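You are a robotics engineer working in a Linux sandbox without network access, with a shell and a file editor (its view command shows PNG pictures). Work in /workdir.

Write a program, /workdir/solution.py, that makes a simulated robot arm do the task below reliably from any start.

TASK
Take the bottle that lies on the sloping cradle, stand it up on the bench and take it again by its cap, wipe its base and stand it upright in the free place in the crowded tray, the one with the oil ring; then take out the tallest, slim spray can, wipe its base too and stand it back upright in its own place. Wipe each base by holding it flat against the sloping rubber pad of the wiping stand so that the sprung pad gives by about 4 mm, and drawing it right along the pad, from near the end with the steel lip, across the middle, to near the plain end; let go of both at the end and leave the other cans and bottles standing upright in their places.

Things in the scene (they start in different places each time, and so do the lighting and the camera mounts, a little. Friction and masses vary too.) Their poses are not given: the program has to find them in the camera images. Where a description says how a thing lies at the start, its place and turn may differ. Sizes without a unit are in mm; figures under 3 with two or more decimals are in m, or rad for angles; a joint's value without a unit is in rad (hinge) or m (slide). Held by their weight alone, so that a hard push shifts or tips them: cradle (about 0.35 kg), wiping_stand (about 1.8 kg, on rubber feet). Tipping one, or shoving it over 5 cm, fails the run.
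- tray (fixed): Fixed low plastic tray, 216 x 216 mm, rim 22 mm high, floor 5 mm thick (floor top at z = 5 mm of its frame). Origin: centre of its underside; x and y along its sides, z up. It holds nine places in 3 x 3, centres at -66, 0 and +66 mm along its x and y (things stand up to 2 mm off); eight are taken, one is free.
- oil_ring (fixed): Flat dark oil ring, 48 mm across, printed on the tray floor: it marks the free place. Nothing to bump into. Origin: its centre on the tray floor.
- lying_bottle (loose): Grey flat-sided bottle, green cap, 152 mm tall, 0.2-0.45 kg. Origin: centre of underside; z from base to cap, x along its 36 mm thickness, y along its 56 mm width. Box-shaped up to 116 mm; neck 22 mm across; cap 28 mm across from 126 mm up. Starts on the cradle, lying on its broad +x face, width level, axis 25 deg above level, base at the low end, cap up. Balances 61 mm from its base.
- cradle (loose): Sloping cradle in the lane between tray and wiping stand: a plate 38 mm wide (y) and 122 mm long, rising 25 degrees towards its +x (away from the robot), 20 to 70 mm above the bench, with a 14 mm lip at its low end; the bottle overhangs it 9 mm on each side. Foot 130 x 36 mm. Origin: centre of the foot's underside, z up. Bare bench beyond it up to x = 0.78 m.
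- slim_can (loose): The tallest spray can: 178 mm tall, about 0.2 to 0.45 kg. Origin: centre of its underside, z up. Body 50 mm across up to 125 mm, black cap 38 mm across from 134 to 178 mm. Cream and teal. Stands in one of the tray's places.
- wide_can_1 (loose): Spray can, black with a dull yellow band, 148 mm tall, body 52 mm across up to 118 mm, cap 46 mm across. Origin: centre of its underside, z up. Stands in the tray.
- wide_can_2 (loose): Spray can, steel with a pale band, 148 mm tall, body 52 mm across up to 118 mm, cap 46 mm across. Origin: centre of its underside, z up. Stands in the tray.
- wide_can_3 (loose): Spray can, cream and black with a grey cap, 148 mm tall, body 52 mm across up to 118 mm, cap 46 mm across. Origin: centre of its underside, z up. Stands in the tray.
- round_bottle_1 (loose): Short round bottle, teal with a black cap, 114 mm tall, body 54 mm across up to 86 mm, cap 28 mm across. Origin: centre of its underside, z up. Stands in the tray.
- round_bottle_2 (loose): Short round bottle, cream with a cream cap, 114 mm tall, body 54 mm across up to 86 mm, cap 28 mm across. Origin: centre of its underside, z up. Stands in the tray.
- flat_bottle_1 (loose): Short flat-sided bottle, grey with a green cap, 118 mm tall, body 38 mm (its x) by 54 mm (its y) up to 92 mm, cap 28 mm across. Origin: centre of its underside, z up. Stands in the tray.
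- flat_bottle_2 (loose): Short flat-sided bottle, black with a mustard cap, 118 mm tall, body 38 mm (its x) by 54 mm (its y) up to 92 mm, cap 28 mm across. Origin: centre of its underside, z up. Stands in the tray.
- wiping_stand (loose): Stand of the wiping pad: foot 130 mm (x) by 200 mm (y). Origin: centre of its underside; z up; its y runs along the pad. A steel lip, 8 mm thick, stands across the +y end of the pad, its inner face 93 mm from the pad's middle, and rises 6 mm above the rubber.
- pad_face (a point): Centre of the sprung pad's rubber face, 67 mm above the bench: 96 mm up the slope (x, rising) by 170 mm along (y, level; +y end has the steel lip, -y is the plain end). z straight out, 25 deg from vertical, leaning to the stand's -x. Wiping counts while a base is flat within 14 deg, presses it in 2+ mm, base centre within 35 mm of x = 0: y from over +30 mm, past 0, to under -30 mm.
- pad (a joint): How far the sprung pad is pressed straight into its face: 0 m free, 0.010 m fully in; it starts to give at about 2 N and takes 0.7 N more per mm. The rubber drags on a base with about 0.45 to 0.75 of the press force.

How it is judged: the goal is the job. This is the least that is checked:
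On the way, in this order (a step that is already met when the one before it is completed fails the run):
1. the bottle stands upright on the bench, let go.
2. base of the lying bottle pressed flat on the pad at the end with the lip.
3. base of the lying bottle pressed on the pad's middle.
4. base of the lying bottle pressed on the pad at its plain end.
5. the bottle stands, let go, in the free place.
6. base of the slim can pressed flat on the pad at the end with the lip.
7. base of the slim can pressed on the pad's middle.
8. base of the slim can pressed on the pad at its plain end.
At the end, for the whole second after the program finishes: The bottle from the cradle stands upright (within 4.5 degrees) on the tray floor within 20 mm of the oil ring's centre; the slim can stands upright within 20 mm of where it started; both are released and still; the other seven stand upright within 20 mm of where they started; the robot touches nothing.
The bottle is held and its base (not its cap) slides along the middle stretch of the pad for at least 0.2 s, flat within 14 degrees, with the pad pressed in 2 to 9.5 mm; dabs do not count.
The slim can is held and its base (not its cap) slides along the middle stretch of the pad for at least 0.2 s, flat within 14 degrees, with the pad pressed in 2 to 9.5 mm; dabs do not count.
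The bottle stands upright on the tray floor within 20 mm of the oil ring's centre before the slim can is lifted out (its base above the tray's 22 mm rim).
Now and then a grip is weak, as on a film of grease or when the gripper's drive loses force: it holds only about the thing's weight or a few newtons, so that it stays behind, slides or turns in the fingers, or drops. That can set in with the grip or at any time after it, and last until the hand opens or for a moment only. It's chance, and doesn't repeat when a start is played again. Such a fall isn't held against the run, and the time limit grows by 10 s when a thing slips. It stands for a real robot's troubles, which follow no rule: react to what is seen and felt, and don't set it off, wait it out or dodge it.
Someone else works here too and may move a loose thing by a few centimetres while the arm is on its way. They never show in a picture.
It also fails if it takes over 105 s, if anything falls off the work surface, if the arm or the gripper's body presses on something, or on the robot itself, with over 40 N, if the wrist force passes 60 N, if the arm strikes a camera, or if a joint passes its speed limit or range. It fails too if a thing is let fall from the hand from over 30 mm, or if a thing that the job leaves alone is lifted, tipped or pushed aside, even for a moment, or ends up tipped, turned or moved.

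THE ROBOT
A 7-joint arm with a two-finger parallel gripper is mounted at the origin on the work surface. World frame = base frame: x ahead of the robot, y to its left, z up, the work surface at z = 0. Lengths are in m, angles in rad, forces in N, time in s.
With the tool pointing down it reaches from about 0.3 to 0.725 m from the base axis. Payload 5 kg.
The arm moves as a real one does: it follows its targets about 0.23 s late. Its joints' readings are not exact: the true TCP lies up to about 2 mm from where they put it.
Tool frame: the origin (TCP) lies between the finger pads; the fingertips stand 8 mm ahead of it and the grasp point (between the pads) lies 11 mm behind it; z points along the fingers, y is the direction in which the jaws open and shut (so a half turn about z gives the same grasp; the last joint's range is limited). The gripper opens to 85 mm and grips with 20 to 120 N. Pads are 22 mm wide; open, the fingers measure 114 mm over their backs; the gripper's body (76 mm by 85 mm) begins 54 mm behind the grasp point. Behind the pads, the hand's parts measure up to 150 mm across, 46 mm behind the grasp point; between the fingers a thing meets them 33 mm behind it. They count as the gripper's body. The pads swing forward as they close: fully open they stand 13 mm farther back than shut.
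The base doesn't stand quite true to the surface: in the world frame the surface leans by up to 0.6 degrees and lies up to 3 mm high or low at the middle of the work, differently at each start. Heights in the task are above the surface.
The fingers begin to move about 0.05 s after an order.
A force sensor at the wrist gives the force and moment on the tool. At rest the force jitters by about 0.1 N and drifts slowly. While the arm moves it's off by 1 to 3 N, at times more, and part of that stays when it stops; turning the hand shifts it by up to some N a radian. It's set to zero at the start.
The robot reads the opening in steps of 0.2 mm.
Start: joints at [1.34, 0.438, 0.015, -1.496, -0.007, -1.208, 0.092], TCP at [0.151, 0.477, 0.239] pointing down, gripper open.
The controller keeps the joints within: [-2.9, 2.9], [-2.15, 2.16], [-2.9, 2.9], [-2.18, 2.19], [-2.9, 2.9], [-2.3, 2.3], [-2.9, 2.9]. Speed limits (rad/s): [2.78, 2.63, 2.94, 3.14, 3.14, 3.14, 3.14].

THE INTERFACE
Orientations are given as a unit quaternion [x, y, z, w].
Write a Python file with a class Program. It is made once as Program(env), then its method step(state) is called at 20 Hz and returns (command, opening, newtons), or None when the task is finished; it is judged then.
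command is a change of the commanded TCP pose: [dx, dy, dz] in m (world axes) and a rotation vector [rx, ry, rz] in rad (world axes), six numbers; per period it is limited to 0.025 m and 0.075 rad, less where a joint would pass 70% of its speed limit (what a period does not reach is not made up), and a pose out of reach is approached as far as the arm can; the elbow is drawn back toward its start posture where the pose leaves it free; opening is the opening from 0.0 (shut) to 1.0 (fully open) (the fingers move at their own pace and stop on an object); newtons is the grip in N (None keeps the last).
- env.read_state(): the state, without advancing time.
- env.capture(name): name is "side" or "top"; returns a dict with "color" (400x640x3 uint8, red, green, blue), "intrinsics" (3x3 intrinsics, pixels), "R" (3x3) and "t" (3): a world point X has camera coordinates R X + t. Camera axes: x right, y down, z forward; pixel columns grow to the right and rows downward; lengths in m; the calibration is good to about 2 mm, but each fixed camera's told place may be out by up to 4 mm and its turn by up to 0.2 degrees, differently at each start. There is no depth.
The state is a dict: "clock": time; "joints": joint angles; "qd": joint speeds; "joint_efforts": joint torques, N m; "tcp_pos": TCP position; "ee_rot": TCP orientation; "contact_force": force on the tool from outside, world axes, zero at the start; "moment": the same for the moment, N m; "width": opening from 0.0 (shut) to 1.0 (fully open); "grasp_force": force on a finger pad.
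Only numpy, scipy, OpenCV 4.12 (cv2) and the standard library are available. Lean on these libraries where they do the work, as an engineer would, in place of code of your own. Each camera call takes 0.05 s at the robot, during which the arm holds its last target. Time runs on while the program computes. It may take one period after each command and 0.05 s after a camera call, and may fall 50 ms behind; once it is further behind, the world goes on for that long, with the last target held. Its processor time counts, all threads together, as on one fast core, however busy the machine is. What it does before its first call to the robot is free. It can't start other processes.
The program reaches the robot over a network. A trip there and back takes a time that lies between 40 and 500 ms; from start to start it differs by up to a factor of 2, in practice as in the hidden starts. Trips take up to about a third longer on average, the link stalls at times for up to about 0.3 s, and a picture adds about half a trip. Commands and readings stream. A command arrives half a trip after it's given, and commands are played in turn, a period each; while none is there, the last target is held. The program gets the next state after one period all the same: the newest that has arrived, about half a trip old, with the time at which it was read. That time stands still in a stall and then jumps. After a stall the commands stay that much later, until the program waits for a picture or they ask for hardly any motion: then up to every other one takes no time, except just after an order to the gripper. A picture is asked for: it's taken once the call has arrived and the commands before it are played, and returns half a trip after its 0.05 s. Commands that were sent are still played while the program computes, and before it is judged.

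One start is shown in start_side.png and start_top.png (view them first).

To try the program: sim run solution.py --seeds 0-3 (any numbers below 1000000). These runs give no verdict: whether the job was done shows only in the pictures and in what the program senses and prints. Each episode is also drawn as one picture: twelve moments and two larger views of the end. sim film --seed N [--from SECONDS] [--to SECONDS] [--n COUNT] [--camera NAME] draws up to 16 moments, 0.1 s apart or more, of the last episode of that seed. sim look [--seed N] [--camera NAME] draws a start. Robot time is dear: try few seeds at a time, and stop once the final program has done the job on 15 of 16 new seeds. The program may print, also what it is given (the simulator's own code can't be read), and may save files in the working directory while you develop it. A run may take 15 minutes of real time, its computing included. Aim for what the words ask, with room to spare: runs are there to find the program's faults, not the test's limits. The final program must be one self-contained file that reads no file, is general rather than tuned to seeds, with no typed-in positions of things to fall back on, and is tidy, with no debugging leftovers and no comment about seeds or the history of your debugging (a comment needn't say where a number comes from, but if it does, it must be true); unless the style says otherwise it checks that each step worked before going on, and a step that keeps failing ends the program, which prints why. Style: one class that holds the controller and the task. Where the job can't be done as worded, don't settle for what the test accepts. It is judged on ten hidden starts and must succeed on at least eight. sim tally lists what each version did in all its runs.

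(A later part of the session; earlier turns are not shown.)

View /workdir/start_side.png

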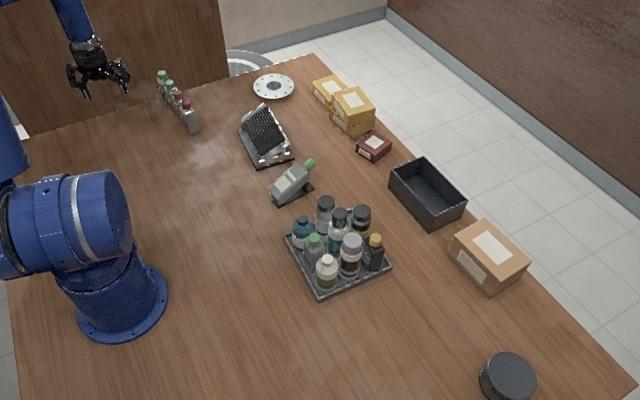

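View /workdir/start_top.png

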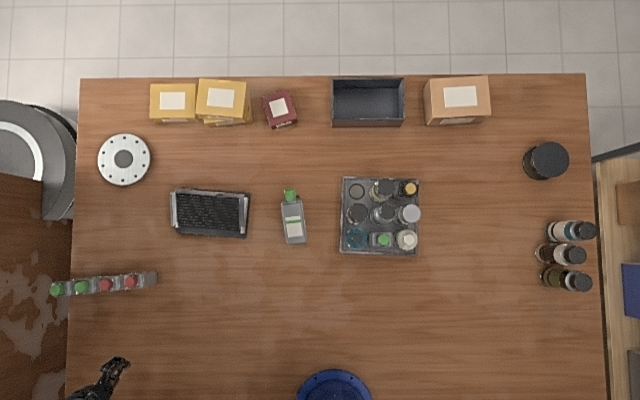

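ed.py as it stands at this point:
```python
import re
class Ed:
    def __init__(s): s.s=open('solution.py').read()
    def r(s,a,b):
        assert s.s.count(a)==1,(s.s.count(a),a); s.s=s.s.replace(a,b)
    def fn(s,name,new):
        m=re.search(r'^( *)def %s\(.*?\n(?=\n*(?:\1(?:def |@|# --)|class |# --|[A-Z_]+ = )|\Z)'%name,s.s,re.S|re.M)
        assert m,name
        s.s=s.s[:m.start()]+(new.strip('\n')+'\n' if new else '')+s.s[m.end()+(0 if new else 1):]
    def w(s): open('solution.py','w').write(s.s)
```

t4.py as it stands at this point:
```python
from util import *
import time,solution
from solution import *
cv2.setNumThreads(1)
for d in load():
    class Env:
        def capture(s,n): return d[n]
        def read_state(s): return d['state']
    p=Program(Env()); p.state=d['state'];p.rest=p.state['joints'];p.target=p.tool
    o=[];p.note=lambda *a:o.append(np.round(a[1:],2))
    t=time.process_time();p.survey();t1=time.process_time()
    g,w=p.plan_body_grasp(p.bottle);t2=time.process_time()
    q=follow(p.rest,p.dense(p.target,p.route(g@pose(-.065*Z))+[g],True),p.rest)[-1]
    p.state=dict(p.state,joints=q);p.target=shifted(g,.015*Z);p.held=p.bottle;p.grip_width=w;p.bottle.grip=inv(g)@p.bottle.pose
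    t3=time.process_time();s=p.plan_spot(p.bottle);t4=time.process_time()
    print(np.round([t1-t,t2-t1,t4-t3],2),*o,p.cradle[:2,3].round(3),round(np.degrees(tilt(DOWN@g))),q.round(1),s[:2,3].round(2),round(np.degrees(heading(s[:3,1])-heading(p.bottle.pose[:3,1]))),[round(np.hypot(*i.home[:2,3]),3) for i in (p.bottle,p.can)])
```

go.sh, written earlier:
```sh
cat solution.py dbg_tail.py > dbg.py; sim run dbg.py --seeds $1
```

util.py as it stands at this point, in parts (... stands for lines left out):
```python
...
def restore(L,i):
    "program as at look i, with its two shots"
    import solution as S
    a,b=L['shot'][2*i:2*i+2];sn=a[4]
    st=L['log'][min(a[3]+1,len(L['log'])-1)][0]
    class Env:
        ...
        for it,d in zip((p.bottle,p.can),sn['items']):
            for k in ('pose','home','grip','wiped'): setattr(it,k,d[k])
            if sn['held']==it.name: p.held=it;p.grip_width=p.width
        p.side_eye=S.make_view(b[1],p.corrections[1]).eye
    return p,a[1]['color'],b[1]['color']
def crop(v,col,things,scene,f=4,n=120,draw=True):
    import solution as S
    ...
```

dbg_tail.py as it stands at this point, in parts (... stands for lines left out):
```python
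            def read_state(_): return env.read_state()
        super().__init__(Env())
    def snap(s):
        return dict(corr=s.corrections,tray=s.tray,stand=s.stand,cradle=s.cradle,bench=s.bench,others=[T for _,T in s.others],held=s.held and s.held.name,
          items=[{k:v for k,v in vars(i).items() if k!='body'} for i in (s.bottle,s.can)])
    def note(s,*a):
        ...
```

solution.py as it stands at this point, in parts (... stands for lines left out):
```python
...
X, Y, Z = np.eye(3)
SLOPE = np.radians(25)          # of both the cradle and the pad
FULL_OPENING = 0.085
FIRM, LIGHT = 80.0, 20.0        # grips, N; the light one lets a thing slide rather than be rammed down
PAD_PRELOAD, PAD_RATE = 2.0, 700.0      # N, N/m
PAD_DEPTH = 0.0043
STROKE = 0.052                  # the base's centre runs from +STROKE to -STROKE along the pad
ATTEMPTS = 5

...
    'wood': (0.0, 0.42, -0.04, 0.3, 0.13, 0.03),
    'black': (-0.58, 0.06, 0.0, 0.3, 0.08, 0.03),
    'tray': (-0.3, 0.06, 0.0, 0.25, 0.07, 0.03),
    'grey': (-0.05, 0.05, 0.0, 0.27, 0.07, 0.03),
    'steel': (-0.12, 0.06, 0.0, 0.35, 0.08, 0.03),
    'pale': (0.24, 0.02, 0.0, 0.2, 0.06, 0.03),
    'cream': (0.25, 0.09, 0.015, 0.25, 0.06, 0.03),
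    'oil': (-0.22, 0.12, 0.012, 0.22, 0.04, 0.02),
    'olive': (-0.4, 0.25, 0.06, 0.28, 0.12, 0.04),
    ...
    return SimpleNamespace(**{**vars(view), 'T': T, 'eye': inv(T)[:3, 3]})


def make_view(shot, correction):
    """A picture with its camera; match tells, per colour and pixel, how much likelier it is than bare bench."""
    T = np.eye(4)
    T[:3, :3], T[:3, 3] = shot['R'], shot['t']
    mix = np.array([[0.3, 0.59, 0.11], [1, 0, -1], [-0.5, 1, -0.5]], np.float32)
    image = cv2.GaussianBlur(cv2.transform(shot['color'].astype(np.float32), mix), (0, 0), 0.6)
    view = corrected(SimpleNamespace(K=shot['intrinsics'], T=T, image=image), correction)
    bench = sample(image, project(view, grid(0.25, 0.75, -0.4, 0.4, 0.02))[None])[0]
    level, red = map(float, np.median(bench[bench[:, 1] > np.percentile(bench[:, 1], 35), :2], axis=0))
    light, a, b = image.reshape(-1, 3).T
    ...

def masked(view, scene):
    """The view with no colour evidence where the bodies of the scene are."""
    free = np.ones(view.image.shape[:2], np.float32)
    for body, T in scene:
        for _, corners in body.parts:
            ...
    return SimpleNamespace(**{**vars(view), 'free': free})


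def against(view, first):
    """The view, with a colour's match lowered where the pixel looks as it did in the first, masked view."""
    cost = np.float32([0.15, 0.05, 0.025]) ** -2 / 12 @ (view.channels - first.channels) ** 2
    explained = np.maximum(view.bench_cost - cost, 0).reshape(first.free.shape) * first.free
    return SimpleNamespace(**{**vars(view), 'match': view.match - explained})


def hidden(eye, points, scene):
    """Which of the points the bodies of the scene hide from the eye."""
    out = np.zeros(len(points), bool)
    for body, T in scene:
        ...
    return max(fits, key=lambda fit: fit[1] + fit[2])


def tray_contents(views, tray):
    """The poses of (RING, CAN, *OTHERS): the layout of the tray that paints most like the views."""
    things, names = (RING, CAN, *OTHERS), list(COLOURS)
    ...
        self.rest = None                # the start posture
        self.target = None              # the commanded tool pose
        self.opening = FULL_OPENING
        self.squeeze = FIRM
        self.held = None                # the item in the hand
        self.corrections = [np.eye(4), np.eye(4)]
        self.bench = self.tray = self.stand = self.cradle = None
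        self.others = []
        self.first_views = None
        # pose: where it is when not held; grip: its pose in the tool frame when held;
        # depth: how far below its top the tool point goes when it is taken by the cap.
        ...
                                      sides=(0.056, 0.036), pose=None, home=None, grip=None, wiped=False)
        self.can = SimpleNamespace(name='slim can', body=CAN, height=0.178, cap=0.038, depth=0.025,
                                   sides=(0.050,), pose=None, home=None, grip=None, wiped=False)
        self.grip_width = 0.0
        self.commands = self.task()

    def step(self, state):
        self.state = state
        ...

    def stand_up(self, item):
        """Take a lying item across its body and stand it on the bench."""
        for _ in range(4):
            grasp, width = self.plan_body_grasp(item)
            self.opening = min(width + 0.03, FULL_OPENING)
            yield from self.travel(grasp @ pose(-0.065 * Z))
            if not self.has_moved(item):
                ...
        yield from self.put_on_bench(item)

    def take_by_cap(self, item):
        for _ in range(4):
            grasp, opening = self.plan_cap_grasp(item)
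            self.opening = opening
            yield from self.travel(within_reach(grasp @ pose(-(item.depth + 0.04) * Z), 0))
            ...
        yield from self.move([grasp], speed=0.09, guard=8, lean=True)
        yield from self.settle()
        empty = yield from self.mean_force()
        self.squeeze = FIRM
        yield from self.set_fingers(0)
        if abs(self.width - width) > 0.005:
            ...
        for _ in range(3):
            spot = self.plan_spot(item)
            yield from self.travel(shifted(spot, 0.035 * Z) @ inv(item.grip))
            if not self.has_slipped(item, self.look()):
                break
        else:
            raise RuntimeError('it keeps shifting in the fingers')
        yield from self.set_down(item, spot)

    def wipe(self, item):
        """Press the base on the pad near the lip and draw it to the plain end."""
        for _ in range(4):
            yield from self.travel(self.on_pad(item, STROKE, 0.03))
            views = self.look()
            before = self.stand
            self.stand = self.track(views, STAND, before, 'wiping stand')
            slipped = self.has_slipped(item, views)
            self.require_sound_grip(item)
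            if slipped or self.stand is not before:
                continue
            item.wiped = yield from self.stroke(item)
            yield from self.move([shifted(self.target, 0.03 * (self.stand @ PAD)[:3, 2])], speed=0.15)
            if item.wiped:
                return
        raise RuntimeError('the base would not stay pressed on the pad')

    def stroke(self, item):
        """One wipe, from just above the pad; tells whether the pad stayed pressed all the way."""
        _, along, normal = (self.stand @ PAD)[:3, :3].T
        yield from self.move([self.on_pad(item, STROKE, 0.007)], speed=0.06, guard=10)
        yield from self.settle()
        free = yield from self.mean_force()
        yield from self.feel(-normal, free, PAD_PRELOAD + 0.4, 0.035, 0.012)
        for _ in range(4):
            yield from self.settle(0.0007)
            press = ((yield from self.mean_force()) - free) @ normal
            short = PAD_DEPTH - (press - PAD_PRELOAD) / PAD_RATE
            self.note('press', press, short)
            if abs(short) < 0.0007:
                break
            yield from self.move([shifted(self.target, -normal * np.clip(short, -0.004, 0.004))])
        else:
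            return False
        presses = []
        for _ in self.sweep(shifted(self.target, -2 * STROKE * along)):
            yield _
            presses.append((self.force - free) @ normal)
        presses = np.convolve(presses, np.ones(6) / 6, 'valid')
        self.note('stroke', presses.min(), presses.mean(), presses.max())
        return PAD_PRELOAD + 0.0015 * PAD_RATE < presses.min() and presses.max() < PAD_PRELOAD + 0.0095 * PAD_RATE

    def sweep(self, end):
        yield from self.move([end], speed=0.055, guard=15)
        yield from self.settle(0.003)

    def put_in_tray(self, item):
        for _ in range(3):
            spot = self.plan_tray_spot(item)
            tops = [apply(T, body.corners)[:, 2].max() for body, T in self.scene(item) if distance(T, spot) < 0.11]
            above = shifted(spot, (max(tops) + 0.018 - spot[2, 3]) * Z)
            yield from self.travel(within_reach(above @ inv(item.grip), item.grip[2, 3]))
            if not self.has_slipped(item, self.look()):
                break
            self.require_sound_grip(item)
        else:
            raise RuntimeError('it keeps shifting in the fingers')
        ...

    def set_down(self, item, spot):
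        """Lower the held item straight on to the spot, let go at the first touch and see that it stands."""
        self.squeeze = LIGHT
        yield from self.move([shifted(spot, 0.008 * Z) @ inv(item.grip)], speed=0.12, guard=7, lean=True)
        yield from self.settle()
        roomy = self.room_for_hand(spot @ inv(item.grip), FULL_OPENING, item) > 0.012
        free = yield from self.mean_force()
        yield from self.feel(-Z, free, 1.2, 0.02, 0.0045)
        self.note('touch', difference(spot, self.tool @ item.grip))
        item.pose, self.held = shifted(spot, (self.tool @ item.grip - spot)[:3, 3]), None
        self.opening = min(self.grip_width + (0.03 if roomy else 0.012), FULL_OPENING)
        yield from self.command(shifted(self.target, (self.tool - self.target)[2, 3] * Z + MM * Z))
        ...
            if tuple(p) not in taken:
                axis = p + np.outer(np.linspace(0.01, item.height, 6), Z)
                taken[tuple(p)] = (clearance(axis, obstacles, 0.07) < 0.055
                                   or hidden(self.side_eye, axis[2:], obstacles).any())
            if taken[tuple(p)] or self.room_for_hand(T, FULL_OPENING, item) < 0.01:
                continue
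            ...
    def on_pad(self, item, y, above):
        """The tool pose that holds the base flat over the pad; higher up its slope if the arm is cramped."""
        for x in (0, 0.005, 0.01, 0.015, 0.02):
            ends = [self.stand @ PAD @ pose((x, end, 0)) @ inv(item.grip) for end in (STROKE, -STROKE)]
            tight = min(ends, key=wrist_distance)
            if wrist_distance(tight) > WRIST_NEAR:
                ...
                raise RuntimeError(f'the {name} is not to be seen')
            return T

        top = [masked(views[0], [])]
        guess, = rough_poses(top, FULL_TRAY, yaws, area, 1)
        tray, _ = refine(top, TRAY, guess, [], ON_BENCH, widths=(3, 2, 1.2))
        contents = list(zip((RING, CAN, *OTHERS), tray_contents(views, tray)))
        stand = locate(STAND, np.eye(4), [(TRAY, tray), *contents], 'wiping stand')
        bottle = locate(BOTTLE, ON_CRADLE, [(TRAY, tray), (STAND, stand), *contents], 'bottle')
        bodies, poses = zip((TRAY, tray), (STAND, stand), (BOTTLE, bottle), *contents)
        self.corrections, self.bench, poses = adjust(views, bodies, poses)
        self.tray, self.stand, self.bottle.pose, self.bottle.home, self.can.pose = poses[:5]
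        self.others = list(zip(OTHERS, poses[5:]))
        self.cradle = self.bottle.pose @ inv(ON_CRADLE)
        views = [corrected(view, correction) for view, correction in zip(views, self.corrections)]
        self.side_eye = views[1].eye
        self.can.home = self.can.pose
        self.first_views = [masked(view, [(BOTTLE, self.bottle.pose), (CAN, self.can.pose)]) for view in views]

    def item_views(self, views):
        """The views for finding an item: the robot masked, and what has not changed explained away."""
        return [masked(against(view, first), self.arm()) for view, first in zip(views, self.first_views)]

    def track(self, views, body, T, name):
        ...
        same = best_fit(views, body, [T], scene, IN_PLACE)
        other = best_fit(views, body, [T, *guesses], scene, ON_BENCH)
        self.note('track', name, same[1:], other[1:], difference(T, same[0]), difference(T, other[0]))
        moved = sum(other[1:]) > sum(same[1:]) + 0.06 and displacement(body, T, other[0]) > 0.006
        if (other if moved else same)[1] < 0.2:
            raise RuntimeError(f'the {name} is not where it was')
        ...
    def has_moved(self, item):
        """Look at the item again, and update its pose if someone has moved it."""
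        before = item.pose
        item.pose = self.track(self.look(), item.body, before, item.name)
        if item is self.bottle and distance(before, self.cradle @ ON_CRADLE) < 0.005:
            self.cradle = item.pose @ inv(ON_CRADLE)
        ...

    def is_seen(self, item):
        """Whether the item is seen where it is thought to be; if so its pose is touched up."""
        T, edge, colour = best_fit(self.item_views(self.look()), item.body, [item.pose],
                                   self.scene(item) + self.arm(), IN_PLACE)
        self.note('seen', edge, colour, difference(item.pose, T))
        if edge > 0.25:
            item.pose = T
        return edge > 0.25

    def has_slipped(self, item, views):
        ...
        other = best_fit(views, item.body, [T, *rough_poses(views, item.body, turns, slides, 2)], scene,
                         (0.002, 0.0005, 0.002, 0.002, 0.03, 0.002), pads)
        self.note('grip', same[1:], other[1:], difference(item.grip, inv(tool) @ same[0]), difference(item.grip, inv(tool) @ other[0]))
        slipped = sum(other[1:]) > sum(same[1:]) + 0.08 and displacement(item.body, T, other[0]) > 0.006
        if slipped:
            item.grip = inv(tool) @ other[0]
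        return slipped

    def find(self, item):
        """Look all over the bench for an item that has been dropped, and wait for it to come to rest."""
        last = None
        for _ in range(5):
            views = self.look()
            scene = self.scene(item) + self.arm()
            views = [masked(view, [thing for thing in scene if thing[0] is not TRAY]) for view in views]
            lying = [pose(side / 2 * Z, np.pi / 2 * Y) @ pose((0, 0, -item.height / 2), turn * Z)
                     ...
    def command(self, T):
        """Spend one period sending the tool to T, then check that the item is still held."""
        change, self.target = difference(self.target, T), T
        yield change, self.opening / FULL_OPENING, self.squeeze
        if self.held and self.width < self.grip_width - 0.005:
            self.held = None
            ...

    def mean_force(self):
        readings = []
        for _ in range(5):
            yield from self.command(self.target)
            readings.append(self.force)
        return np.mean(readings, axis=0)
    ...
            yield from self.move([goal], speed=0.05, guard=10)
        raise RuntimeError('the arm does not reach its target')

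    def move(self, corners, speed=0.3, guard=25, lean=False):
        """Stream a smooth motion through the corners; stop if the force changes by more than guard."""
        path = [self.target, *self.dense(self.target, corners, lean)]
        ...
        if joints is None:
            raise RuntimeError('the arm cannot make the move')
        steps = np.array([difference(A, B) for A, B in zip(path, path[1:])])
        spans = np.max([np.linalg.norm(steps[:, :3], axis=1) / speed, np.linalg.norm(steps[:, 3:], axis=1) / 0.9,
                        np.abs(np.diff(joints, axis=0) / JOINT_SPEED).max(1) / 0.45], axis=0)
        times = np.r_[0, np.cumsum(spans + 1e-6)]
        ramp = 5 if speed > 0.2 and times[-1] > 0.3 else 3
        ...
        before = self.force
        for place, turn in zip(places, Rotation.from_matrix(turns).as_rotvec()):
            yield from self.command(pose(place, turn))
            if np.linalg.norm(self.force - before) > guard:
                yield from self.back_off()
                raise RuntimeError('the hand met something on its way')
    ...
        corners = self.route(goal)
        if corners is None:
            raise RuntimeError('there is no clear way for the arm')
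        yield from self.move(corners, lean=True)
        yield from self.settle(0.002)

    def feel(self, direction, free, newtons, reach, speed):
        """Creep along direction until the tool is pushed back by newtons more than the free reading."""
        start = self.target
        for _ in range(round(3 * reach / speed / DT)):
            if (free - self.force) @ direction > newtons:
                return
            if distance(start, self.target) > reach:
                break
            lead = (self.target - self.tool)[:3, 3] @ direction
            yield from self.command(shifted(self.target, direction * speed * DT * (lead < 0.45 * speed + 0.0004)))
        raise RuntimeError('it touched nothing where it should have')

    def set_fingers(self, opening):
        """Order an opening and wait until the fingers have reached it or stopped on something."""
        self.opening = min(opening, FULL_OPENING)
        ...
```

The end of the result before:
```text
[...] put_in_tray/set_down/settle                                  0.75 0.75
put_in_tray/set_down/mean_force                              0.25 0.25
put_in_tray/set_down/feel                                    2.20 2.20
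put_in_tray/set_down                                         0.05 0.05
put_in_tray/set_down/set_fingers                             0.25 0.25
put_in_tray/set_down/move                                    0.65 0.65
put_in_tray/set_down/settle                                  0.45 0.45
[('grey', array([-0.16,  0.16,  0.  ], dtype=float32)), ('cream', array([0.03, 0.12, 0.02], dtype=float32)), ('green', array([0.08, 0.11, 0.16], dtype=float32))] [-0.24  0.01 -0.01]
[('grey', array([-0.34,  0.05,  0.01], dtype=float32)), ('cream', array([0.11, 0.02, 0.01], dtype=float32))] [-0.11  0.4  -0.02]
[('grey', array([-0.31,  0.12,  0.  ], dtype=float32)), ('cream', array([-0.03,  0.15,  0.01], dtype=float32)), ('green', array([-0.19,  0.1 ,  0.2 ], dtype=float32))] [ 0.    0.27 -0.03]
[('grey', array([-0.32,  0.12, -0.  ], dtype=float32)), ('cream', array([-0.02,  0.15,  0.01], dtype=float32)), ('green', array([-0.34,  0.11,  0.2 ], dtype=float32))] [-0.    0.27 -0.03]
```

```bash
cd /workdir; cat >> util.py <<'E'
def strokes(L):
    import solution as S
    np.set_printoptions(precision=1,suppress=True,linewidth=250,floatmode='fixed')
    l=L['log']
    for n,a in L['note']:
        if a[0]!='stroke': continue
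        sn=[s[4] for s in L['shot'] if s[3]<=n][-1];P=sn['stand']@S.PAD;N=P[:3,2]
        i=n-1
        while 'mean_force' not in l[i][3]: i-=1
        j=i
        while 'feel' not in l[j][3]: j-=1
        while 'feel' in l[j][3]: j-=1
        free=np.mean([l[k][0]['contact_force'] for k in range(j-3,j+2)],0)
        ks=range(i,n,2);d0=((np.mean([l[k][0]['contact_force'] for k in range(i-3,i+2)],0)-free)@N-2)/.7
        print('y  ',np.array([(l[k][0]['tcp_pos']-l[i][0]['tcp_pos'])@P[:3,1]*1e3+52 for k in ks]).round().astype(int))
        print('pos',np.array([d0-(l[k][0]['tcp_pos']-l[i][0]['tcp_pos'])@N*1e3 for k in ks]))
        print('frc',np.array([((l[k][0]['contact_force']-free)@N-2)/.7 for k in ks]))
E
python3 -c "
from util import *
strokes(rd('20783366'));strokes(rd('20783473'))"
```

```text
y   [ 52  52  52  52  52  51  48  43  36  30  25  21  15  10   4  -1  -7 -12 -18 -20 -29 -33 -37 -41 -46 -50]
pos [4.2 4.3 4.3 4.4 4.4 4.6 5.1 5.5 5.5 5.3 5.2 5.2 5.0 4.7 4.4 4.0 3.4 2.9 3.0 3.2 4.2 4.4 4.3 4.2 4.3 4.4]
frc [ 4.2  4.1  4.2  4.4  4.4  4.6  4.7  5.3 -3.6 -3.2 -2.9 -2.9 -3.6 -3.4 -2.8 -3.3 -2.9 -2.5 -3.0 -2.8 -3.6 -3.0 -2.6 -3.2 -2.9 -3.6]
y   [ 52  52  52  52  53  53  50  42  36  32  28  22  17  11   7   1  -5 -10 -15 -21 -27 -32 -38 -43 -48 -50]
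pos [4.7 4.8 4.8 4.8 4.9 4.9 4.8 4.3 4.4 4.9 5.0 4.8 4.6 4.3 4.0 4.3 4.7 4.8 4.8 4.7 4.7 4.7 4.7 4.7 4.8 4.8]
frc [4.7 4.7 4.8 5.0 4.8 4.7 5.1 4.4 5.2 4.8 5.2 4.4 4.3 4.3 3.3 4.7 5.0 4.6 4.1 5.2 4.5 4.1 3.7 4.4 4.2 4.6]
y   [ 52  52  52  52  52  51  47  43  37  31  27  21  16  10   4  -1  -7 -12 -16 -22 -28 -33 -38 -43 -48 -50]
pos [4.3 4.3 4.3 4.2 4.2 4.2 4.3 4.6 4.9 4.6 4.2 3.9 3.6 3.2 2.6 2.1 1.8 2.7 3.3 4.0 4.1 4.1 4.1 4.1 4.2 4.2]
frc [4.4 4.2 4.3 4.0 4.0 3.9 4.1 4.8 4.9 4.1 4.0 4.0 3.2 2.8 2.4 1.4 1.7 3.3 3.5 4.1 2.9 3.7 3.5 4.4 3.8 4.1]
y   [ 52  52  52  52  52  51  48  44  40  35  28  21  15  10   5  -1  -6 -12 -17 -23 -29 -34 -39 -44 -49 -51]
pos [4.2 4.3 4.3 4.4 4.5 5.1 6.8 7.5 6.4 5.2 4.4 4.2 4.3 4.3 4.2 4.2 4.2 4.2 4.2 4.2 4.2 4.2 4.2 4.1 4.1 4.0]
frc [4.2 4.2 4.1 4.1 4.5 5.2 6.6 6.6 5.8 5.6 5.2 4.0 4.2 4.7 3.5 4.0 4.0 4.1 3.6 4.1 3.3 4.2 4.3 3.8 4.3 4.0]
```

```bash
cd /workdir; python3 - <<'E'
from ed import *
e=Ed()
e.r("FIRM, LIGHT = 80.0, 20.0        # grips, N; the light one lets a thing slide rather than be rammed down\n","GRIP = 60.0                     # N\n")
e.r("self.opening / FULL_OPENING, self.squeeze","self.opening / FULL_OPENING, GRIP")
e.s=e.s.replace("        self.squeeze = FIRM\n","").replace("        self.squeeze = LIGHT\n","")
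e.r("PAD_DEPTH = 0.0043\nSTROKE = 0.052                  # the base's centre runs from +STROKE to -STROKE along the pad","PAD_DEPTH = 0.0043\nLIP_END, PLAIN_END = 0.05, -0.056       # where along the pad the base's centre starts and stops")
e.r("'grey': (-0.05, 0.05, 0.0, 0.27, 0.07, 0.03)","'grey': (-0.12, 0.08, 0.0, 0.27, 0.06, 0.03)")
e.r("'cream': (0.25, 0.09, 0.015, 0.25, 0.06, 0.03)","'cream': (0.2, 0.1, 0.015, 0.27, 0.06, 0.03)")
e.fn('against','''
def against(view, first):
    """The view with its colours matched against the first view; where that is masked, against bench or black."""
    change = np.minimum(np.float32([0.2, 0.05, 0.025]) ** -2 / 12 @ (view.channels - first.channels) ** 2, 1)
    bench = view.bench_cost.reshape(first.free.shape)
    unknown = bench - view.match[list(COLOURS).index('black')].clip(0)
    background = np.where(first.free > 0, change.reshape(bench.shape), unknown)
    return SimpleNamespace(**{**vars(view), 'match': view.match + (background - bench)})
''')
e.r("    free = np.ones(view.image.shape[:2], np.float32)","    free = view.free.copy()")
e.r("T=T, image=image), correction)","T=T, image=image), correction)\n    view.free = np.ones(image.shape[:2], np.float32)")
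e.fn('wipe','''
    def wipe(self, item):
        """Press the base on the pad near the lip and draw it to the plain end."""
        for _ in range(5):
            yield from self.travel(self.on_pad(item, LIP_END, 0.03))
            if self.has_changed_at_stand(item):
                continue
            pressed = yield from self.stroke(item)
            yield from self.move([shifted(self.target, 0.03 * (self.stand @ PAD)[:3, 2])], speed=0.15)
            yield from self.settle(0.004)
            item.wiped = not self.has_changed_at_stand(item) and pressed
            if item.wiped:
                return
        raise RuntimeError('the base would not stay pressed on the pad')

    def has_changed_at_stand(self, item):
        """Look whether the stand has been moved or the item has slipped, and take note if so."""
        views, before = self.look(apply(self.stand, PAD[:3, 3])), self.stand
        self.stand = self.track(views, STAND, before, 'wiping stand')
        if self.stand is not before:
            self.first_views = {name: masked(view, [(STAND, before), (STAND, self.stand)])
                                for name, view in self.first_views.items()}
        slipped = self.has_slipped(item, views)
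        self.require_sound_grip(item)
        return slipped or self.stand is not before
''')
e.fn('stroke','''
    def stroke(self, item):
        """One wipe, from just above the pad; tells whether the pad stayed pressed in all the way."""
        _, along, normal = (self.stand @ PAD)[:3, :3].T
        yield from self.move([self.on_pad(item, LIP_END, 0.006)], speed=0.07, guard=10)
        yield from self.settle(0.002)
        free = yield from self.mean_force()

        def depth(force):
            return ((force - free) @ normal - PAD_PRELOAD) / PAD_RATE

        if not (yield from self.feel(-normal, free, PAD_PRELOAD + 0.2, 0.022, 0.011)):
            return False
        for _ in range(3):
            yield from self.settle(0.001)
            pressed = depth((yield from self.mean_force()))
            short = PAD_DEPTH - pressed
            self.note('press', pressed)
            if not 0 < pressed < 0.01:
                return False
            start = shifted(self.target, normal * ((self.tool - self.target)[:3, 3] @ normal - short))
            yield from self.move([start])
            if abs(short) < 0.002:
                break
        ramp = np.linspace(0.1, 1, 6)
        steps = np.r_[ramp, np.ones(50), ramp[::-1], np.zeros(7)]
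        depths = [PAD_DEPTH] * 8
        for share in np.cumsum(steps) / steps.sum():
            # The joints' friction makes the tool stray from the line; half of that is steered out.
            stray = np.clip((self.tool - start)[:3, 3] @ normal, -0.003, 0.003)
            yield from self.command(shifted(start, share * (PLAIN_END - LIP_END) * along - 0.5 * stray * normal))
            depths.append(depth(self.force))
            if not 0.002 < np.mean(depths[-8:]) < 0.009:
                self.note('stroke', 'abort', np.mean(depths[-8:]))
                return False
        self.note('stroke', *np.percentile(np.convolve(depths, np.ones(8) / 8, 'valid'), [0, 50, 100]))
        return True
''')
e.fn('sweep','')
e.r("for end in (STROKE, -STROKE)]","for end in (LIP_END, PLAIN_END)]")
e.r("""        yield from self.move([shifted(spot, 0.008 * Z) @""","""        yield from self.move([shifted(spot, (0.007 + self.sag) * Z) @""")
e.r("""        yield from self.feel(-Z, free, 1.2, 0.02, 0.0045)
""","""        if not (yield from self.feel(-Z, free, 1.2, 0.02 + self.sag, 0.0045)):
            raise RuntimeError('it touched nothing where it should have')
""")
e.r("shifted(spot, (self.tool @ item.grip - spot)[:3, 3]), None","spot, None")
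e.r("        self.grip_width = 0.0\n","        self.grip_width = 0.0\n        self.sag = 0.0                  # how much lower than thought the held item's base may be\n")
e.r('''            if (free - self.force) @ direction > newtons:
                return
''','''            if (free - self.force) @ direction > newtons:
                return True
''')
e.r("""        raise RuntimeError('it touched nothing where it should have')

    def set_fingers""","""        return False

    def set_fingers""")
e.r('''until the tool is pushed back by newtons more than the free reading."""''','''until pushed back by newtons more than the free reading; False if never."""''')
e.fn('look','''
    def look(self, point=None):
        """Pictures from both cameras; the top one is left out if the arm hides the point from it."""
        names = ['top', 'side']
        if point is not None and hidden(self.first_views['top'].eye, point[None], self.arm())[0]:
            names.remove('top')
        shots = {name: self.env.capture(name) for name in names}
        self.state = self.env.read_state()
        return [make_view(name, shot, self.corrections[name]) for name, shot in shots.items()]

    def look_at(self, item):
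        T = self.tool @ item.grip if item is self.held else item.pose
        return self.look(apply(T, 0.8 * item.height * Z))
''')
e.r("def make_view(shot, correction)","def make_view(name, shot, correction)")
e.r("SimpleNamespace(K=shot","SimpleNamespace(name=name, K=shot")
e.r("[np.eye(4), np.eye(4)]","{'top': np.eye(4), 'side': np.eye(4)}")
e.r("self.corrections, self.bench, poses = adjust","corrections, self.bench, poses = adjust")
e.r("""        views = [corrected(view, correction) for view, correction in zip(views, self.corrections)]
        self.side_eye = views[1].eye
        self.can.home = self.can.pose
        self.first_views = [masked(view, [(BOTTLE, self.bottle.pose), (CAN, self.can.pose)]) for view in views]
""","""        self.can.home = self.can.pose
        for view, correction in zip(views, corrections):
            self.corrections[view.name] = correction
            self.first_views[view.name] = masked(corrected(view, correction),
                                                 [(BOTTLE, self.bottle.pose), (CAN, self.can.pose)])
""")
e.r("self.first_views = None","self.first_views = {}")
e.r("hidden(self.side_eye,","hidden(self.first_views['side'].eye,")
e.r("[masked(against(view, first), self.arm()) for view, first in zip(views, self.first_views)]","[masked(against(view, self.first_views[view.name]), self.arm()) for view in views]")
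e.s=e.s.replace("self.has_slipped(item, self.look())","self.has_slipped(item, self.look_at(item))").replace("self.track(self.look(),","self.track(self.look_at(item),").replace("self.item_views(self.look())","self.item_views(self.look_at(item))")
e.r("        top = [masked(views[0], [])]\n","        top = views[:1]\n")
e.r("""        slipped = sum(other[1:]) > sum(same[1:]) + 0.08 and displacement(item.body, T, other[0]) > 0.006
        if slipped:
            item.grip = inv(tool) @ other[0]
""","""        slipped = is_better(other, same) and displacement(item.body, T, other[0]) > 0.006
        if slipped:
            item.grip = inv(tool) @ other[0]
        self.sag = 0.003 if slipped else np.clip((T - other[0])[2, 3], 0, 0.012) * (other[1] > same[1])
""")
e.r("moved = sum(other[1:]) > sum(same[1:]) + 0.06 and","moved = is_better(other, same) and")
e.r("def tray_contents(",'''def is_better(fit, other):
    """Whether a fit is clearly better than another, on edges alone and with colour."""
    return fit[1] > other[1] + 0.05 and fit[1] + fit[2] > other[1] + other[2] + 0.08


def tray_contents(''')
e.r("""        if edge > 0.25:
            item.pose = T
        return edge > 0.25""","""        if edge > 0.18:
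            item.pose = T
        return edge > 0.18""")
e.fn('settle','''
    def settle(self, tolerance=0.0015):
        """Wait for the arm to catch up with its target, and make up for motion the controller dropped."""
        for _ in range(3):
            start = self.state['clock']
            while self.state['clock'] < start + 1.2:
                last, then = self.tool, self.state['clock']
                yield from self.command(self.target)
                error = difference(self.tool, self.target)
                off = max(np.linalg.norm(error[:3]), 0.15 * np.linalg.norm(error[3:]))
                slow = distance(last, self.tool) < 5 * tolerance * (self.state['clock'] - then)
                if off < tolerance and slow and self.state['clock'] > start + 0.15:
                    return
            if off < 0.003:
                return
            self.note('resync', error)
            goal, self.target = self.target, self.tool
            yield from self.move([goal], speed=0.05, guard=10)
        raise RuntimeError('the arm does not reach its target')
''')
e.r("yield from self.move(corners, lean=True)\n        yield from self.settle(0.002)","yield from self.move(corners, lean=True)\n        yield from self.settle(0.003)")
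e.r("speed=0.3, guard=25","speed=0.35, guard=25")
e.r("axis=1) / 0.9,","axis=1) / 1.1,")
e.r("/ 0.45], axis=0)","/ 0.5], axis=0)")
e.r("if np.linalg.norm(self.force - before) > guard:","if np.linalg.norm(self.force - before) > guard and self.force @ self.force > before @ before:")
e.r("for _ in range(5):\n            yield from self.command(self.target)\n            readings","for _ in range(4):\n            yield from self.command(self.target)\n            readings")
e.w()
s=open('util.py').read()
s=s.replace("a,b=L['shot'][2*i:2*i+2];sn=a[4]","ks=[k for k,x in enumerate(L['shot']) if x[0]=='side'];b=L['shot'][ks[i]];a=L['shot'][ks[i]-1];a=a if a[0]=='top' else b;sn=a[4]")
s=s.replace("        p.side_eye=S.make_view(b[1],p.corrections[1]).eye\n","""        sn0=L['shot'][2][4]
        if not isinstance(p.corrections,dict): p.corrections=dict(zip(('top','side'),p.corrections))
        mv=[(S.STAND,sn0['stand']),(S.STAND,p.stand)] if abs(sn0['stand']-p.stand).max()>1e-4 else []
        for n,r,*_ in L['shot'][:2]: p.first_views[n]=S.masked(S.make_view(n,r,p.corrections[n]),[(S.BOTTLE,sn0['items'][0]['pose']),(S.CAN,sn0['items'][1]['pose'])]+mv)
        p.names=['top','side'] if a is not b else ['side']
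        p.views=[S.make_view(n,x[1],p.corrections[n]) for n,x in (('top',a),('side',b)) if n in p.names]
        p.cols=[x[1]['color'] for n,x in (('top',a),('side',b)) if n in p.names];p.where=L['log'][a[3]-1][3]
""")
open('util.py','w').write(s)
s=open('dbg_tail.py').read().replace("corr=s.corrections","corr=dict(s.corrections)");open('dbg_tail.py','w').write(s)
E
sed -i 's/o=\[\];p.note/o=[];p.note/' t4.py; export OPENBLAS_NUM_THREADS=1; python3 t4.py | cut -c1-100; time sh go.sh 4-7
```

```text
[1.08 0.06 0.11] [0.47 0.73] [0.32 0.49] [0.546 0.046] 15 [ 0.2  1.  -0.2 -1.1  0.2 -1.3  0.2] [0.64
[1.09 0.07 0.12] [0.51 0.78] [0.34 0.65] [ 0.537 -0.06 ] 15 [ 0.   1.  -0.2 -1.1  0.2 -1.3  0.1] [ 0
[0.89 0.06 0.2 ] [0.52 0.69] [0.36 0.55] [0.561 0.03 ] 15 [ 0.2  1.  -0.1 -1.   0.2 -1.4  0.1] [0.68
[0.74 0.09 0.13] [0.51 0.78] [0.38 0.69] [0.547 0.011] 15 [ 0.2  1.  -0.1 -1.1  0.1 -1.3 -0.2] [ 0.6
[1.05 0.09 0.12] [0.43 0.67] [0.36 0.55] [ 0.494 -0.044] 15 [ 0.1  0.9 -0.3 -1.3  0.2 -1.2 -0. ] [ 0
[1.05 0.07 0.24] [0.48 0.68] [0.39 0.57] [ 0.582 -0.059] 15 [ 0.   1.1 -0.1 -0.9  0.1 -1.4 -0.1] [ 0
[0.97 0.09 0.12] [0.52 0.56] [0.33 0.59] [ 0.528 -0.059] 15 [ 0.   1.  -0.2 -1.1  0.2 -1.3  0.1] [ 0
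[0.56 0.07 0.12] [0.47 0.67] [0.33 0.54] [ 0.541 -0.095] 15 [-0.   1.  -0.2 -1.1  0.2 -1.3 -0.1] [ 0
[0.54 0.09 0.14] [0.52 0.67] [0.33 0.59] [ 0.549 -0.039] 15 [ 0.1  1.  -0.2 -1.1  0.1 -1.3 -0.1] [ 0
[0.56 0.06 0.12] [0.36 0.5 ] [0.32 0.46] [0.534 0.042] 15 [ 0.2  1.  -0.2 -1.1  0.2 -1.3  0.2] [0.66
[0.99 0.08 0.26] [0.35 0.39] [0.27 0.47] [0.492 0.097] 15 [ 0.4  0.9 -0.2 -1.3  0.2 -1.2 -0.1] [0.66
[1.02 0.07 0.15] [0.42 0.59] [0.32 0.59] [ 0.496 -0.102] 15 [ 0.1  0.9 -0.2 -1.3  0.1 -1.2 -0.4] [ 0
seed 4: ran (82.23 s, 4.41 s of it while the program computed)
  peaks (forces smoothed over 0.04 s; joint_speed as a share of its limit): {'wrist_N': 24.54, 'joint_speed': 0.52}
  printed:
    LOG logs/r21190436.pkl
    0.4 wiping stand 0.43 0.67
    0.4 bottle 0.36 0.55
    4.9 track bottle [0.31 0.18] [0.32 0.17] [0.1 0.1 0.1 mm -0.0 0.0 0.0 d] [1.1 1.7 -0.0 mm -0.0 0.0 -0.2 d]
    8.8 weight 3.32 0.0551 63.81
    12.2 grip [0.23 0.18] [0.37 0.21] [-0.3 -0.3 -0.2 mm -0.0 0.0 -0.0 d] [-7.8 -0.6 -2.0 mm -0.0 -0.3 -0.0 d]
    13.6 grip [0.4  0.19] [0.4  0.19] [-0.0 -0.2 -0.1 mm -0.0 -0.0 -0.0 d] [2.5 -0.2 -2.0 mm 0.0 0.4 0.0 d]
    17.4 touch [0.8 0.4 0.6 mm 0.0 -0.2 -0.0 d]
    19.3 seen 0.33 0.1 [0.1 0.3 0.1 mm -0.0 0.0 -0.0 d]
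    21.9 track bottle [0.25 0.32] [0.29 0.36] [0.1 0.1 0.1 mm -0.0 0.0 -0.0 d] [3.8 1.6 -0.0 mm 0.0 -0.0 -7.7 d]
    26.1 weight -0.21 0.0271 13.28
    26.1 s, bottle: it stayed behind in a weak grip
    28.1 seen 0.26 0.33 [0.2 -0.0 0.1 mm 0.0 0.0 -0.0 d]
    29.3 track bottle [0.26 0.34] [0.29 0.37] [0.2 -0.0 0.1 mm 0.0 0.0 -0.0 d] [3.0 -0.0 -0.0 mm 0.0 -0.0 -6.9 d]
    32.9 weight 2.98 0.0262 59.09
    35.8 track wiping stand [0.45 0.51] [0.45 0.51] [0.1 -0.1 -0.1 mm 0.0 0.0 -0.0 d] [0.2 -0.4 -0.4 mm 0.0 0.0 -0.0 d]
    35.8 grip [0.37 0.31] [0.38 0.32] [-0.2 -0.5 -0.1 mm -0.0 -0.0 -0.0 d] [-1.2 -1.0 -1.0 mm 0.1 -0.8 -0.0 d]
    39.0 press 0.0037
    42.7 stroke 0.0039 0.0042 0.0046
    44.1 track wiping stand [0.46 0.42] [0.46 0.41] [-0.0 -0.1 -0.1 mm -0.0 0.0 0.0 d] [-0.0 -0.1 -0.3 mm -0.0 0.0 0.0 d]
    44.1 grip [0.38 0.28] [0.39 0.31] [-0.3 0.1 -0.1 mm 0.0 -0.0 -0.0 d] [-1.2 0.3 -1.2 mm -0.0 -1.3 -0.0 d]
    47.1 grip [0.29 0.36] [0.28 0.38] [0.2 0.0 -0.1 mm 0.0 -0.0 -0.0 d] [2.4 0.1 -4.1 mm -0.0 1.7 0.0 d]
    52.1 touch [0.6 0.3 0.2 mm -0.0 -0.1 -0.0 d]
    53.8 seen 0.29 0.21 [0.3 -0.1 -0.0 mm 0.0 0.0 -0.0 d]
    55.8 track slim can [0.29 0.03] [0.34 0.04] [0.0 0.3 0.2 mm -0.0 0.0 -0.0 d] [1.1 3.1 -0.0 mm -0.0 0.0 -17.0 d]
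    59.1 weight 3.91 0.0365 60.38
    62.4 track wiping stand [0.46 0.55] [0.46 0.55] [0.1 -0.2 -0.1 mm 0.0 0.0 -0.0 d] [0.2 -0.5 -0.4 mm -0.0 0.0 0.0 d]
    62.4 grip [0.4  0.39] [0.49 0.37] [-0.6 -0.2 -0.3 mm -0.0 0.0 0.0 d] [-2.9 0.3 -3.7 mm -0.0 -0.6 0.0 d]
    65.6 press 0.0041
    69.4 stroke 0.0027 0.0043 0.0052
    70.8 track wiping stand [0.46 0.43] [0.46 0.43] [-0.0 -0.0 -0.1 mm 0.0 0.0 0.0 d] [-0.1 -0.1 -0.3 mm -0.0 0.0 0.0 d]
    70.8 grip [0.45 0.29] [0.49 0.31] [-1.1 -0.0 -0.3 mm -0.0 0.0 0.0 d] [-3.9 0.0 -1.9 mm -0.0 -0.7 -0.0 d]
    74.2 grip [0.32 0.21] [0.32 0.3 ] [0.0 -0.3 -0.3 mm -0.0 -0.0 0.0 d] [7.4 0.5 -9.2 mm -0.1 5.2 0.0 d]
    79.0 touch [0.3 0.2 -0.0 mm -0.1 -0.0 -0.0 d]
    80.8 seen 0.25 -0.0167 [0.2 0.3 0.3 mm -0.0 0.0 0.0 d]
seed 5: ran (97.38 s, 5.82 s of it while the program computed)
  peaks (forces smoothed over 0.04 s; joint_speed as a share of its limit): {'wrist_N': 15.89, 'joint_speed': 0.52}
  printed:
    LOG logs/r21190380.pkl
    0.5 wiping stand 0.52 0.69
    0.5 bottle 0.36 0.55
    4.7 track bottle [0.37 0.12] [0.36 0.13] [0.1 0.2 0.1 mm -0.0 -0.0 0.0 d] [0.9 1.6 0.0 mm -0.0 -0.0 -0.1 d]
    8.8 weight 3.28 0.055 63.77
    12.7 grip [0.46 0.22] [0.5  0.24] [-0.4 -0.5 -0.5 mm -0.0 0.0 -0.0 d] [-0.3 -0.4 -3.7 mm 0.0 0.2 0.0 d]
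    14.0 touch [-0.8 -0.7 5.0 mm -0.2 0.1 -0.0 d]
    16.1 seen 0.4 0.21 [-0.8 0.7 0.0 mm -0.0 -0.0 -0.0 d]
    18.9 track bottle [0.4  0.27] [0.49 0.28] [-0.6 0.5 0.0 mm -0.0 -0.0 -0.0 d] [-8.3 5.6 0.0 mm 0.0 0.0 -28.8 d]
    20.8 track bottle [0.48 0.28] [0.49 0.28] [0.0 0.0 0.0 mm 0.0 0.0 -0.0 d] [0.1 0.1 0.0 mm 0.0 0.0 -0.1 d]
    24.8 weight 3.58 0.026 59.12
    27.9 track wiping stand [0.51 0.64] [0.51 0.65] [0.0 -0.1 0.0 mm 0.0 0.0 0.0 d] [-0.1 -0.6 0.2 mm 0.0 0.0 0.2 d]
    27.9 grip [0.22 0.11] [0.3 0.2] [0.7 0.2 0.2 mm 0.0 -0.0 -0.0 d] [0.4 -0.8 12.9 mm 0.1 -6.0 -0.1 d]
    27.9 s, bottle: it has shifted in the fingers
    30.5 grip [0.26 0.24] [0.38 0.26] [0.2 0.1 0.1 mm 0.0 -0.0 -0.0 d] [9.6 -0.2 -12.4 mm 0.0 6.0 0.0 d]
    31.8 grip [0.28 0.3 ] [0.31 0.31] [-0.2 -0.1 -0.0 mm -0.0 0.0 0.0 d] [-4.0 0.2 -10.0 mm -0.0 -1.7 -0.0 d]
    34.6 touch [0.2 0.1 3.3 mm -0.0 -0.1 0.0 d]
    36.5 seen 0.2 0.21 [-0.5 0.2 0.1 mm -0.0 -0.0 -0.0 d]
    37.8 track bottle [0.19 0.17] [0.36 0.24] [-0.4 0.2 0.1 mm -0.0 -0.0 -0.0 d] [11.0 38.5 0.0 mm -0.0 -0.0 -5.5 d]
    39.2 track bottle [0.24 0.18] [0.35 0.22] [0.0 -0.0 -0.0 mm -0.0 -0.0 0.0 d] [-22.3 -34.1 -0.0 mm 0.0 -0.0 28.0 d]
    41.4 track bottle [0.35 0.22] [0.35 0.22] [0.0 -0.0 -0.0 mm 0.0 0.0 0.0 d] [0.0 -0.1 -0.0 mm -0.0 0.0 0.4 d]
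    45.0 weight 3.54 0.0262 59.11
    47.3 track wiping stand [0.52 0.64] [0.52 0.64] [0.0 -0.1 0.0 mm 0.0 0.0 0.0 d] [-0.1 -0.6 0.2 mm 0.0 0.0 0.1 d]
    47.3 grip [0.42 0.29] [0.44 0.31] [0.1 -0.5 -0.1 mm -0.0 -0.0 -0.0 d] [0.3 -1.4 -4.1 mm 0.1 -0.1 -0.1 d]
    50.6 press 0.004
    54.3 stroke 0.0029 0.0033 0.0056
    55.8 track wiping stand [0.54 0.46] [0.53 0.48] [-0.1 0.1 0.1 mm 0.0 0.0 -0.0 d] [-0.1 0.5 0.1 mm 0.0 0.0 -0.0 d]
    55.8 grip [0.51 0.29] [0.52 0.29] [0.0 -0.5 -0.1 mm -0.0 -0.0 -0.0 d] [-0.4 -1.1 -1.1 mm 0.1 -0.4 -0.1 d]
    59.1 grip [0.32 0.09] [0.33 0.08] [-0.2 -0.3 -0.1 mm -0.0 0.0 0.0 d] [-0.1 -0.5 -3.2 mm 0.0 0.5 -0.0 d]
    64.5 touch [0.4 0.2 -2.4 mm -0.0 -0.1 -0.0 d]
    66.2 seen 0.3 0.21 [0.3 -0.2 0.0 mm 0.0 0.0 0.0 d]
    68.3 track slim can [0.42 0.02] [0.45 0.04] [0.0 0.2 0.1 mm -0.0 -0.0 -0.0 d] [0.9 1.5 -0.0 mm 0.0 -0.0 -8.0 d]
    71.8 weight 3.98 0.0365 60.34
    76.1 track wiping stand [0.52 0.64] [0.52 0.64] [-0.1 -0.1 0.0 mm 0.0 0.0 0.0 d] [-0.3 -0.8 0.2 mm 0.0 0.0 0.2 d]
    76.1 grip [0.47 0.37] [0.46 0.38] [0.0 -0.5 -0.3 mm -0.0 0.0 0.0 d] [2.3 0.1 -6.5 mm -0.1 1.4 0.0 d]
    79.4 press 0.0047
    83.2 stroke 0.0029 0.0035 0.0059
    84.7 track wiping stand [0.54 0.45] [0.53 0.48] [-0.1 0.1 0.0 mm 0.0 0.0 -0.0 d] [-0.2 0.4 0.1 mm 0.0 0.0 -0.0 d]
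    84.7 grip [0.51 0.32] [0.54 0.34] [0.1 -0.5 -0.4 mm -0.0 -0.0 0.0 d] [2.2 0.4 -7.0 mm -0.1 0.2 0.0 d]
    88.5 grip [0.43 0.42] [0.46 0.44] [0.1 0.2 -0.1 mm 0.0 -0.0 -0.0 d] [16.0 1.6 -2.3 mm -0.1 7.9 -0.0 d]
    94.0 touch [0.7 0.8 -1.0 mm 0.1 -0.1 0.0 d]
    95.9 seen 0.4 0.0349 [0.4 -0.1 0.1 mm 0.0 0.0 0.0 d]
seed 6: ran (76.22 s, 4.39 s of it while the program computed)
  peaks (forces smoothed over 0.04 s; joint_speed as a share of its limit): {'wrist_N': 15.35, 'joint_speed': 0.51}
  printed:
    LOG logs/r21190415.pkl
    0.4 wiping stand 0.52 0.56
    0.4 bottle 0.33 0.59
    4.9 track bottle [0.45 0.17] [0.47 0.16] [0.1 0.1 0.1 mm -0.0 -0.0 0.0 d] [1.5 0.9 -0.0 mm -0.0 0.0 -0.3 d]
    9.0 weight 3.02 0.055 63.77
    12.4 grip [0.36 0.21] [0.41 0.24] [-0.3 -0.6 -0.3 mm -0.0 0.0 -0.0 d] [-3.6 -1.1 -3.0 mm -0.0 -0.9 -0.0 d]
    15.2 touch [0.3 0.3 4.2 mm -0.0 -0.1 -0.0 d]
    17.4 seen 0.41 0.26 [-0.4 0.9 -0.0 mm -0.1 -0.0 -0.0 d]
    20.1 track bottle [0.44 0.43] [0.48 0.46] [-0.5 0.5 0.1 mm -0.0 -0.0 -0.0 d] [-0.1 3.0 -0.0 mm -0.0 -0.0 -2.1 d]
    24.4 weight 3.07 0.0262 59.08
    27.5 track wiping stand [0.55 0.52] [0.55 0.52] [0.1 0.0 -0.2 mm -0.0 -0.0 -0.0 d] [0.3 0.1 -0.6 mm -0.0 -0.0 -0.1 d]
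    27.5 grip [0.35 0.17] [0.37 0.2 ] [-0.7 0.1 -0.1 mm 0.0 0.0 -0.0 d] [-5.8 0.6 -5.7 mm -0.1 -3.3 0.0 d]
    31.3 press 0.0038
    35.0 stroke 0.0033 0.0038 0.0043
    36.4 track wiping stand [0.5  0.41] [0.5 0.4] [0.2 0.0 -0.3 mm -0.0 -0.0 0.0 d] [0.6 0.2 -0.8 mm -0.0 -0.0 0.1 d]
    36.4 grip [0.38 0.19] [0.37 0.27] [-0.4 -0.2 -0.1 mm -0.0 -0.0 -0.0 d] [-3.7 -0.3 -2.7 mm 0.0 -3.8 -0.0 d]
    40.4 grip [0.49 0.34] [0.52 0.39] [-0.5 -0.3 -0.1 mm -0.0 0.0 0.0 d] [-1.8 0.1 -6.9 mm -0.0 0.2 0.0 d]
    45.4 touch [0.8 0.5 0.2 mm 0.0 -0.1 -0.0 d]
    47.6 seen 0.42 -0.0083 [-0.1 0.1 0.0 mm -0.0 -0.0 -0.0 d]
    49.4 track slim can [0.48 0.14] [0.5  0.15] [0.4 0.1 0.2 mm 0.0 0.0 -0.0 d] [1.7 1.5 -0.0 mm 0.0 0.0 11.5 d]
    53.1 weight 3.01 0.0365 60.19
    56.4 track wiping stand [0.53 0.53] [0.53 0.53] [0.1 0.0 -0.2 mm -0.0 -0.0 -0.0 d] [0.3 0.1 -0.7 mm -0.0 -0.0 -0.1 d]
    56.4 grip [0.41 0.24] [0.49 0.26] [-0.2 -0.0 -0.3 mm 0.0 0.0 -0.0 d] [-0.6 0.4 -6.2 mm -0.0 -0.2 0.0 d]
    58.2 track wiping stand [0.53 0.52] [0.53 0.52] [0.1 0.0 -0.2 mm -0.0 -0.0 -0.0 d] [0.3 0.1 -0.6 mm -0.0 -0.0 -0.0 d]
    58.2 grip [0.48 0.28] [0.5  0.29] [-0.1 0.2 -0.1 mm 0.0 0.0 -0.0 d] [-0.3 0.6 -1.6 mm -0.0 -0.1 0.0 d]
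    61.1 press 0.0043
    64.9 stroke 0.0033 0.0041 0.005
    66.3 track wiping stand [0.5  0.43] [0.51 0.43] [0.2 0.1 -0.2 mm -0.0 0.0 0.0 d] [0.6 0.3 -0.8 mm -0.0 -0.0 0.2 d]
    66.3 grip [0.46 0.24] [0.48 0.27] [-0.2 -0.1 0.2 mm -0.0 0.0 0.0 d] [-1.6 -0.1 4.1 mm 0.0 -0.4 0.0 d]
    69.8 grip [0.46 0.3 ] [0.45 0.3 ] [-0.0 0.2 0.2 mm 0.0 -0.0 -0.0 d] [-2.8 0.4 -0.9 mm -0.1 -1.8 0.0 d]
    72.9 touch [0.2 0.2 6.3 mm -0.0 -0.1 -0.0 d]
    74.7 seen 0.44 0.12 [0.3 0.2 0.3 mm -0.0 0.0 0.0 d]
seed 7: stopped at 38.85 s: the force at the wrist passed 60 N (38.85 s, 2.62 s of it while the program computed)
  peaks (forces smoothed over 0.04 s; joint_speed as a share of its limit): {'wrist_N': 64.8, 'joint_speed': 0.51}
  printed:
    LOG logs/r21190410.pkl
    0.4 wiping stand 0.47 0.67
    0.4 bottle 0.33 0.54
    4.5 track bottle [0.29 0.23] [0.31 0.24] [0.1 0.0 0.0 mm -0.0 0.0 0.0 d] [1.0 1.0 -0.0 mm -0.0 0.0 -0.5 d]
    8.6 weight 3.44 0.055 63.8
    12.3 grip [0.29 0.25] [0.32 0.25] [-0.2 -0.4 -0.2 mm -0.0 0.0 -0.0 d] [-2.4 -0.8 -1.7 mm -0.0 -0.3 -0.0 d]
    15.3 touch [0.3 0.3 4.0 mm 0.0 -0.1 -0.0 d]
    17.3 seen 0.28 0.22 [-0.3 0.3 -0.0 mm -0.0 -0.0 -0.0 d]
    20.1 track bottle [0.22 0.58] [0.24 0.66] [-0.2 0.1 0.0 mm -0.0 -0.0 -0.0 d] [0.5 1.2 -0.0 mm -0.0 -0.0 -8.9 d]
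    23.7 weight 3.6 0.0262 59.1
    26.6 track wiping stand [0.5  0.57] [0.5  0.57] [0.0 -0.1 0.0 mm 0.0 -0.0 -0.0 d] [0.0 -0.4 0.2 mm 0.0 -0.0 0.0 d]
    26.6 grip [0.3  0.33] [0.32 0.34] [-0.1 -0.5 -0.1 mm -0.0 -0.0 0.0 d] [-0.5 -1.5 -0.3 mm 0.1 0.2 0.0 d]
    29.9 press 0.0042
    33.6 stroke 0.0028 0.0035 0.0047
    34.9 track wiping stand [0.51 0.46] [0.52 0.46] [-0.0 -0.1 0.0 mm 0.0 -0.0 -0.0 d] [-0.2 -0.3 0.2 mm 0.0 -0.0 -0.0 d]
    34.9 grip [0.34 0.3 ] [0.43 0.3 ] [-1.3 -0.4 -0.0 mm -0.0 0.0 -0.0 d] [-2.6 -1.0 -4.1 mm 0.1 2.3 0.0 d]
    38.0 grip [0.23 0.47] [0.26 0.53] [-0.2 -0.2 0.0 mm -0.0 0.0 0.0 d] [-1.0 -0.2 -1.3 mm 0.0 0.7 0.0 d]
seed 4 drawn, picture: /workdir/pics/film_23_4.png
seed 5 drawn, picture: /workdir/pics/film_23_5.png
seed 6 drawn, picture: /workdir/pics/film_23_6.png
seed 7 drawn, picture: /workdir/pics/film_23_7.png
4 run

real	1m56.042s
user	0m0.038s
sys	0m0.004s
```

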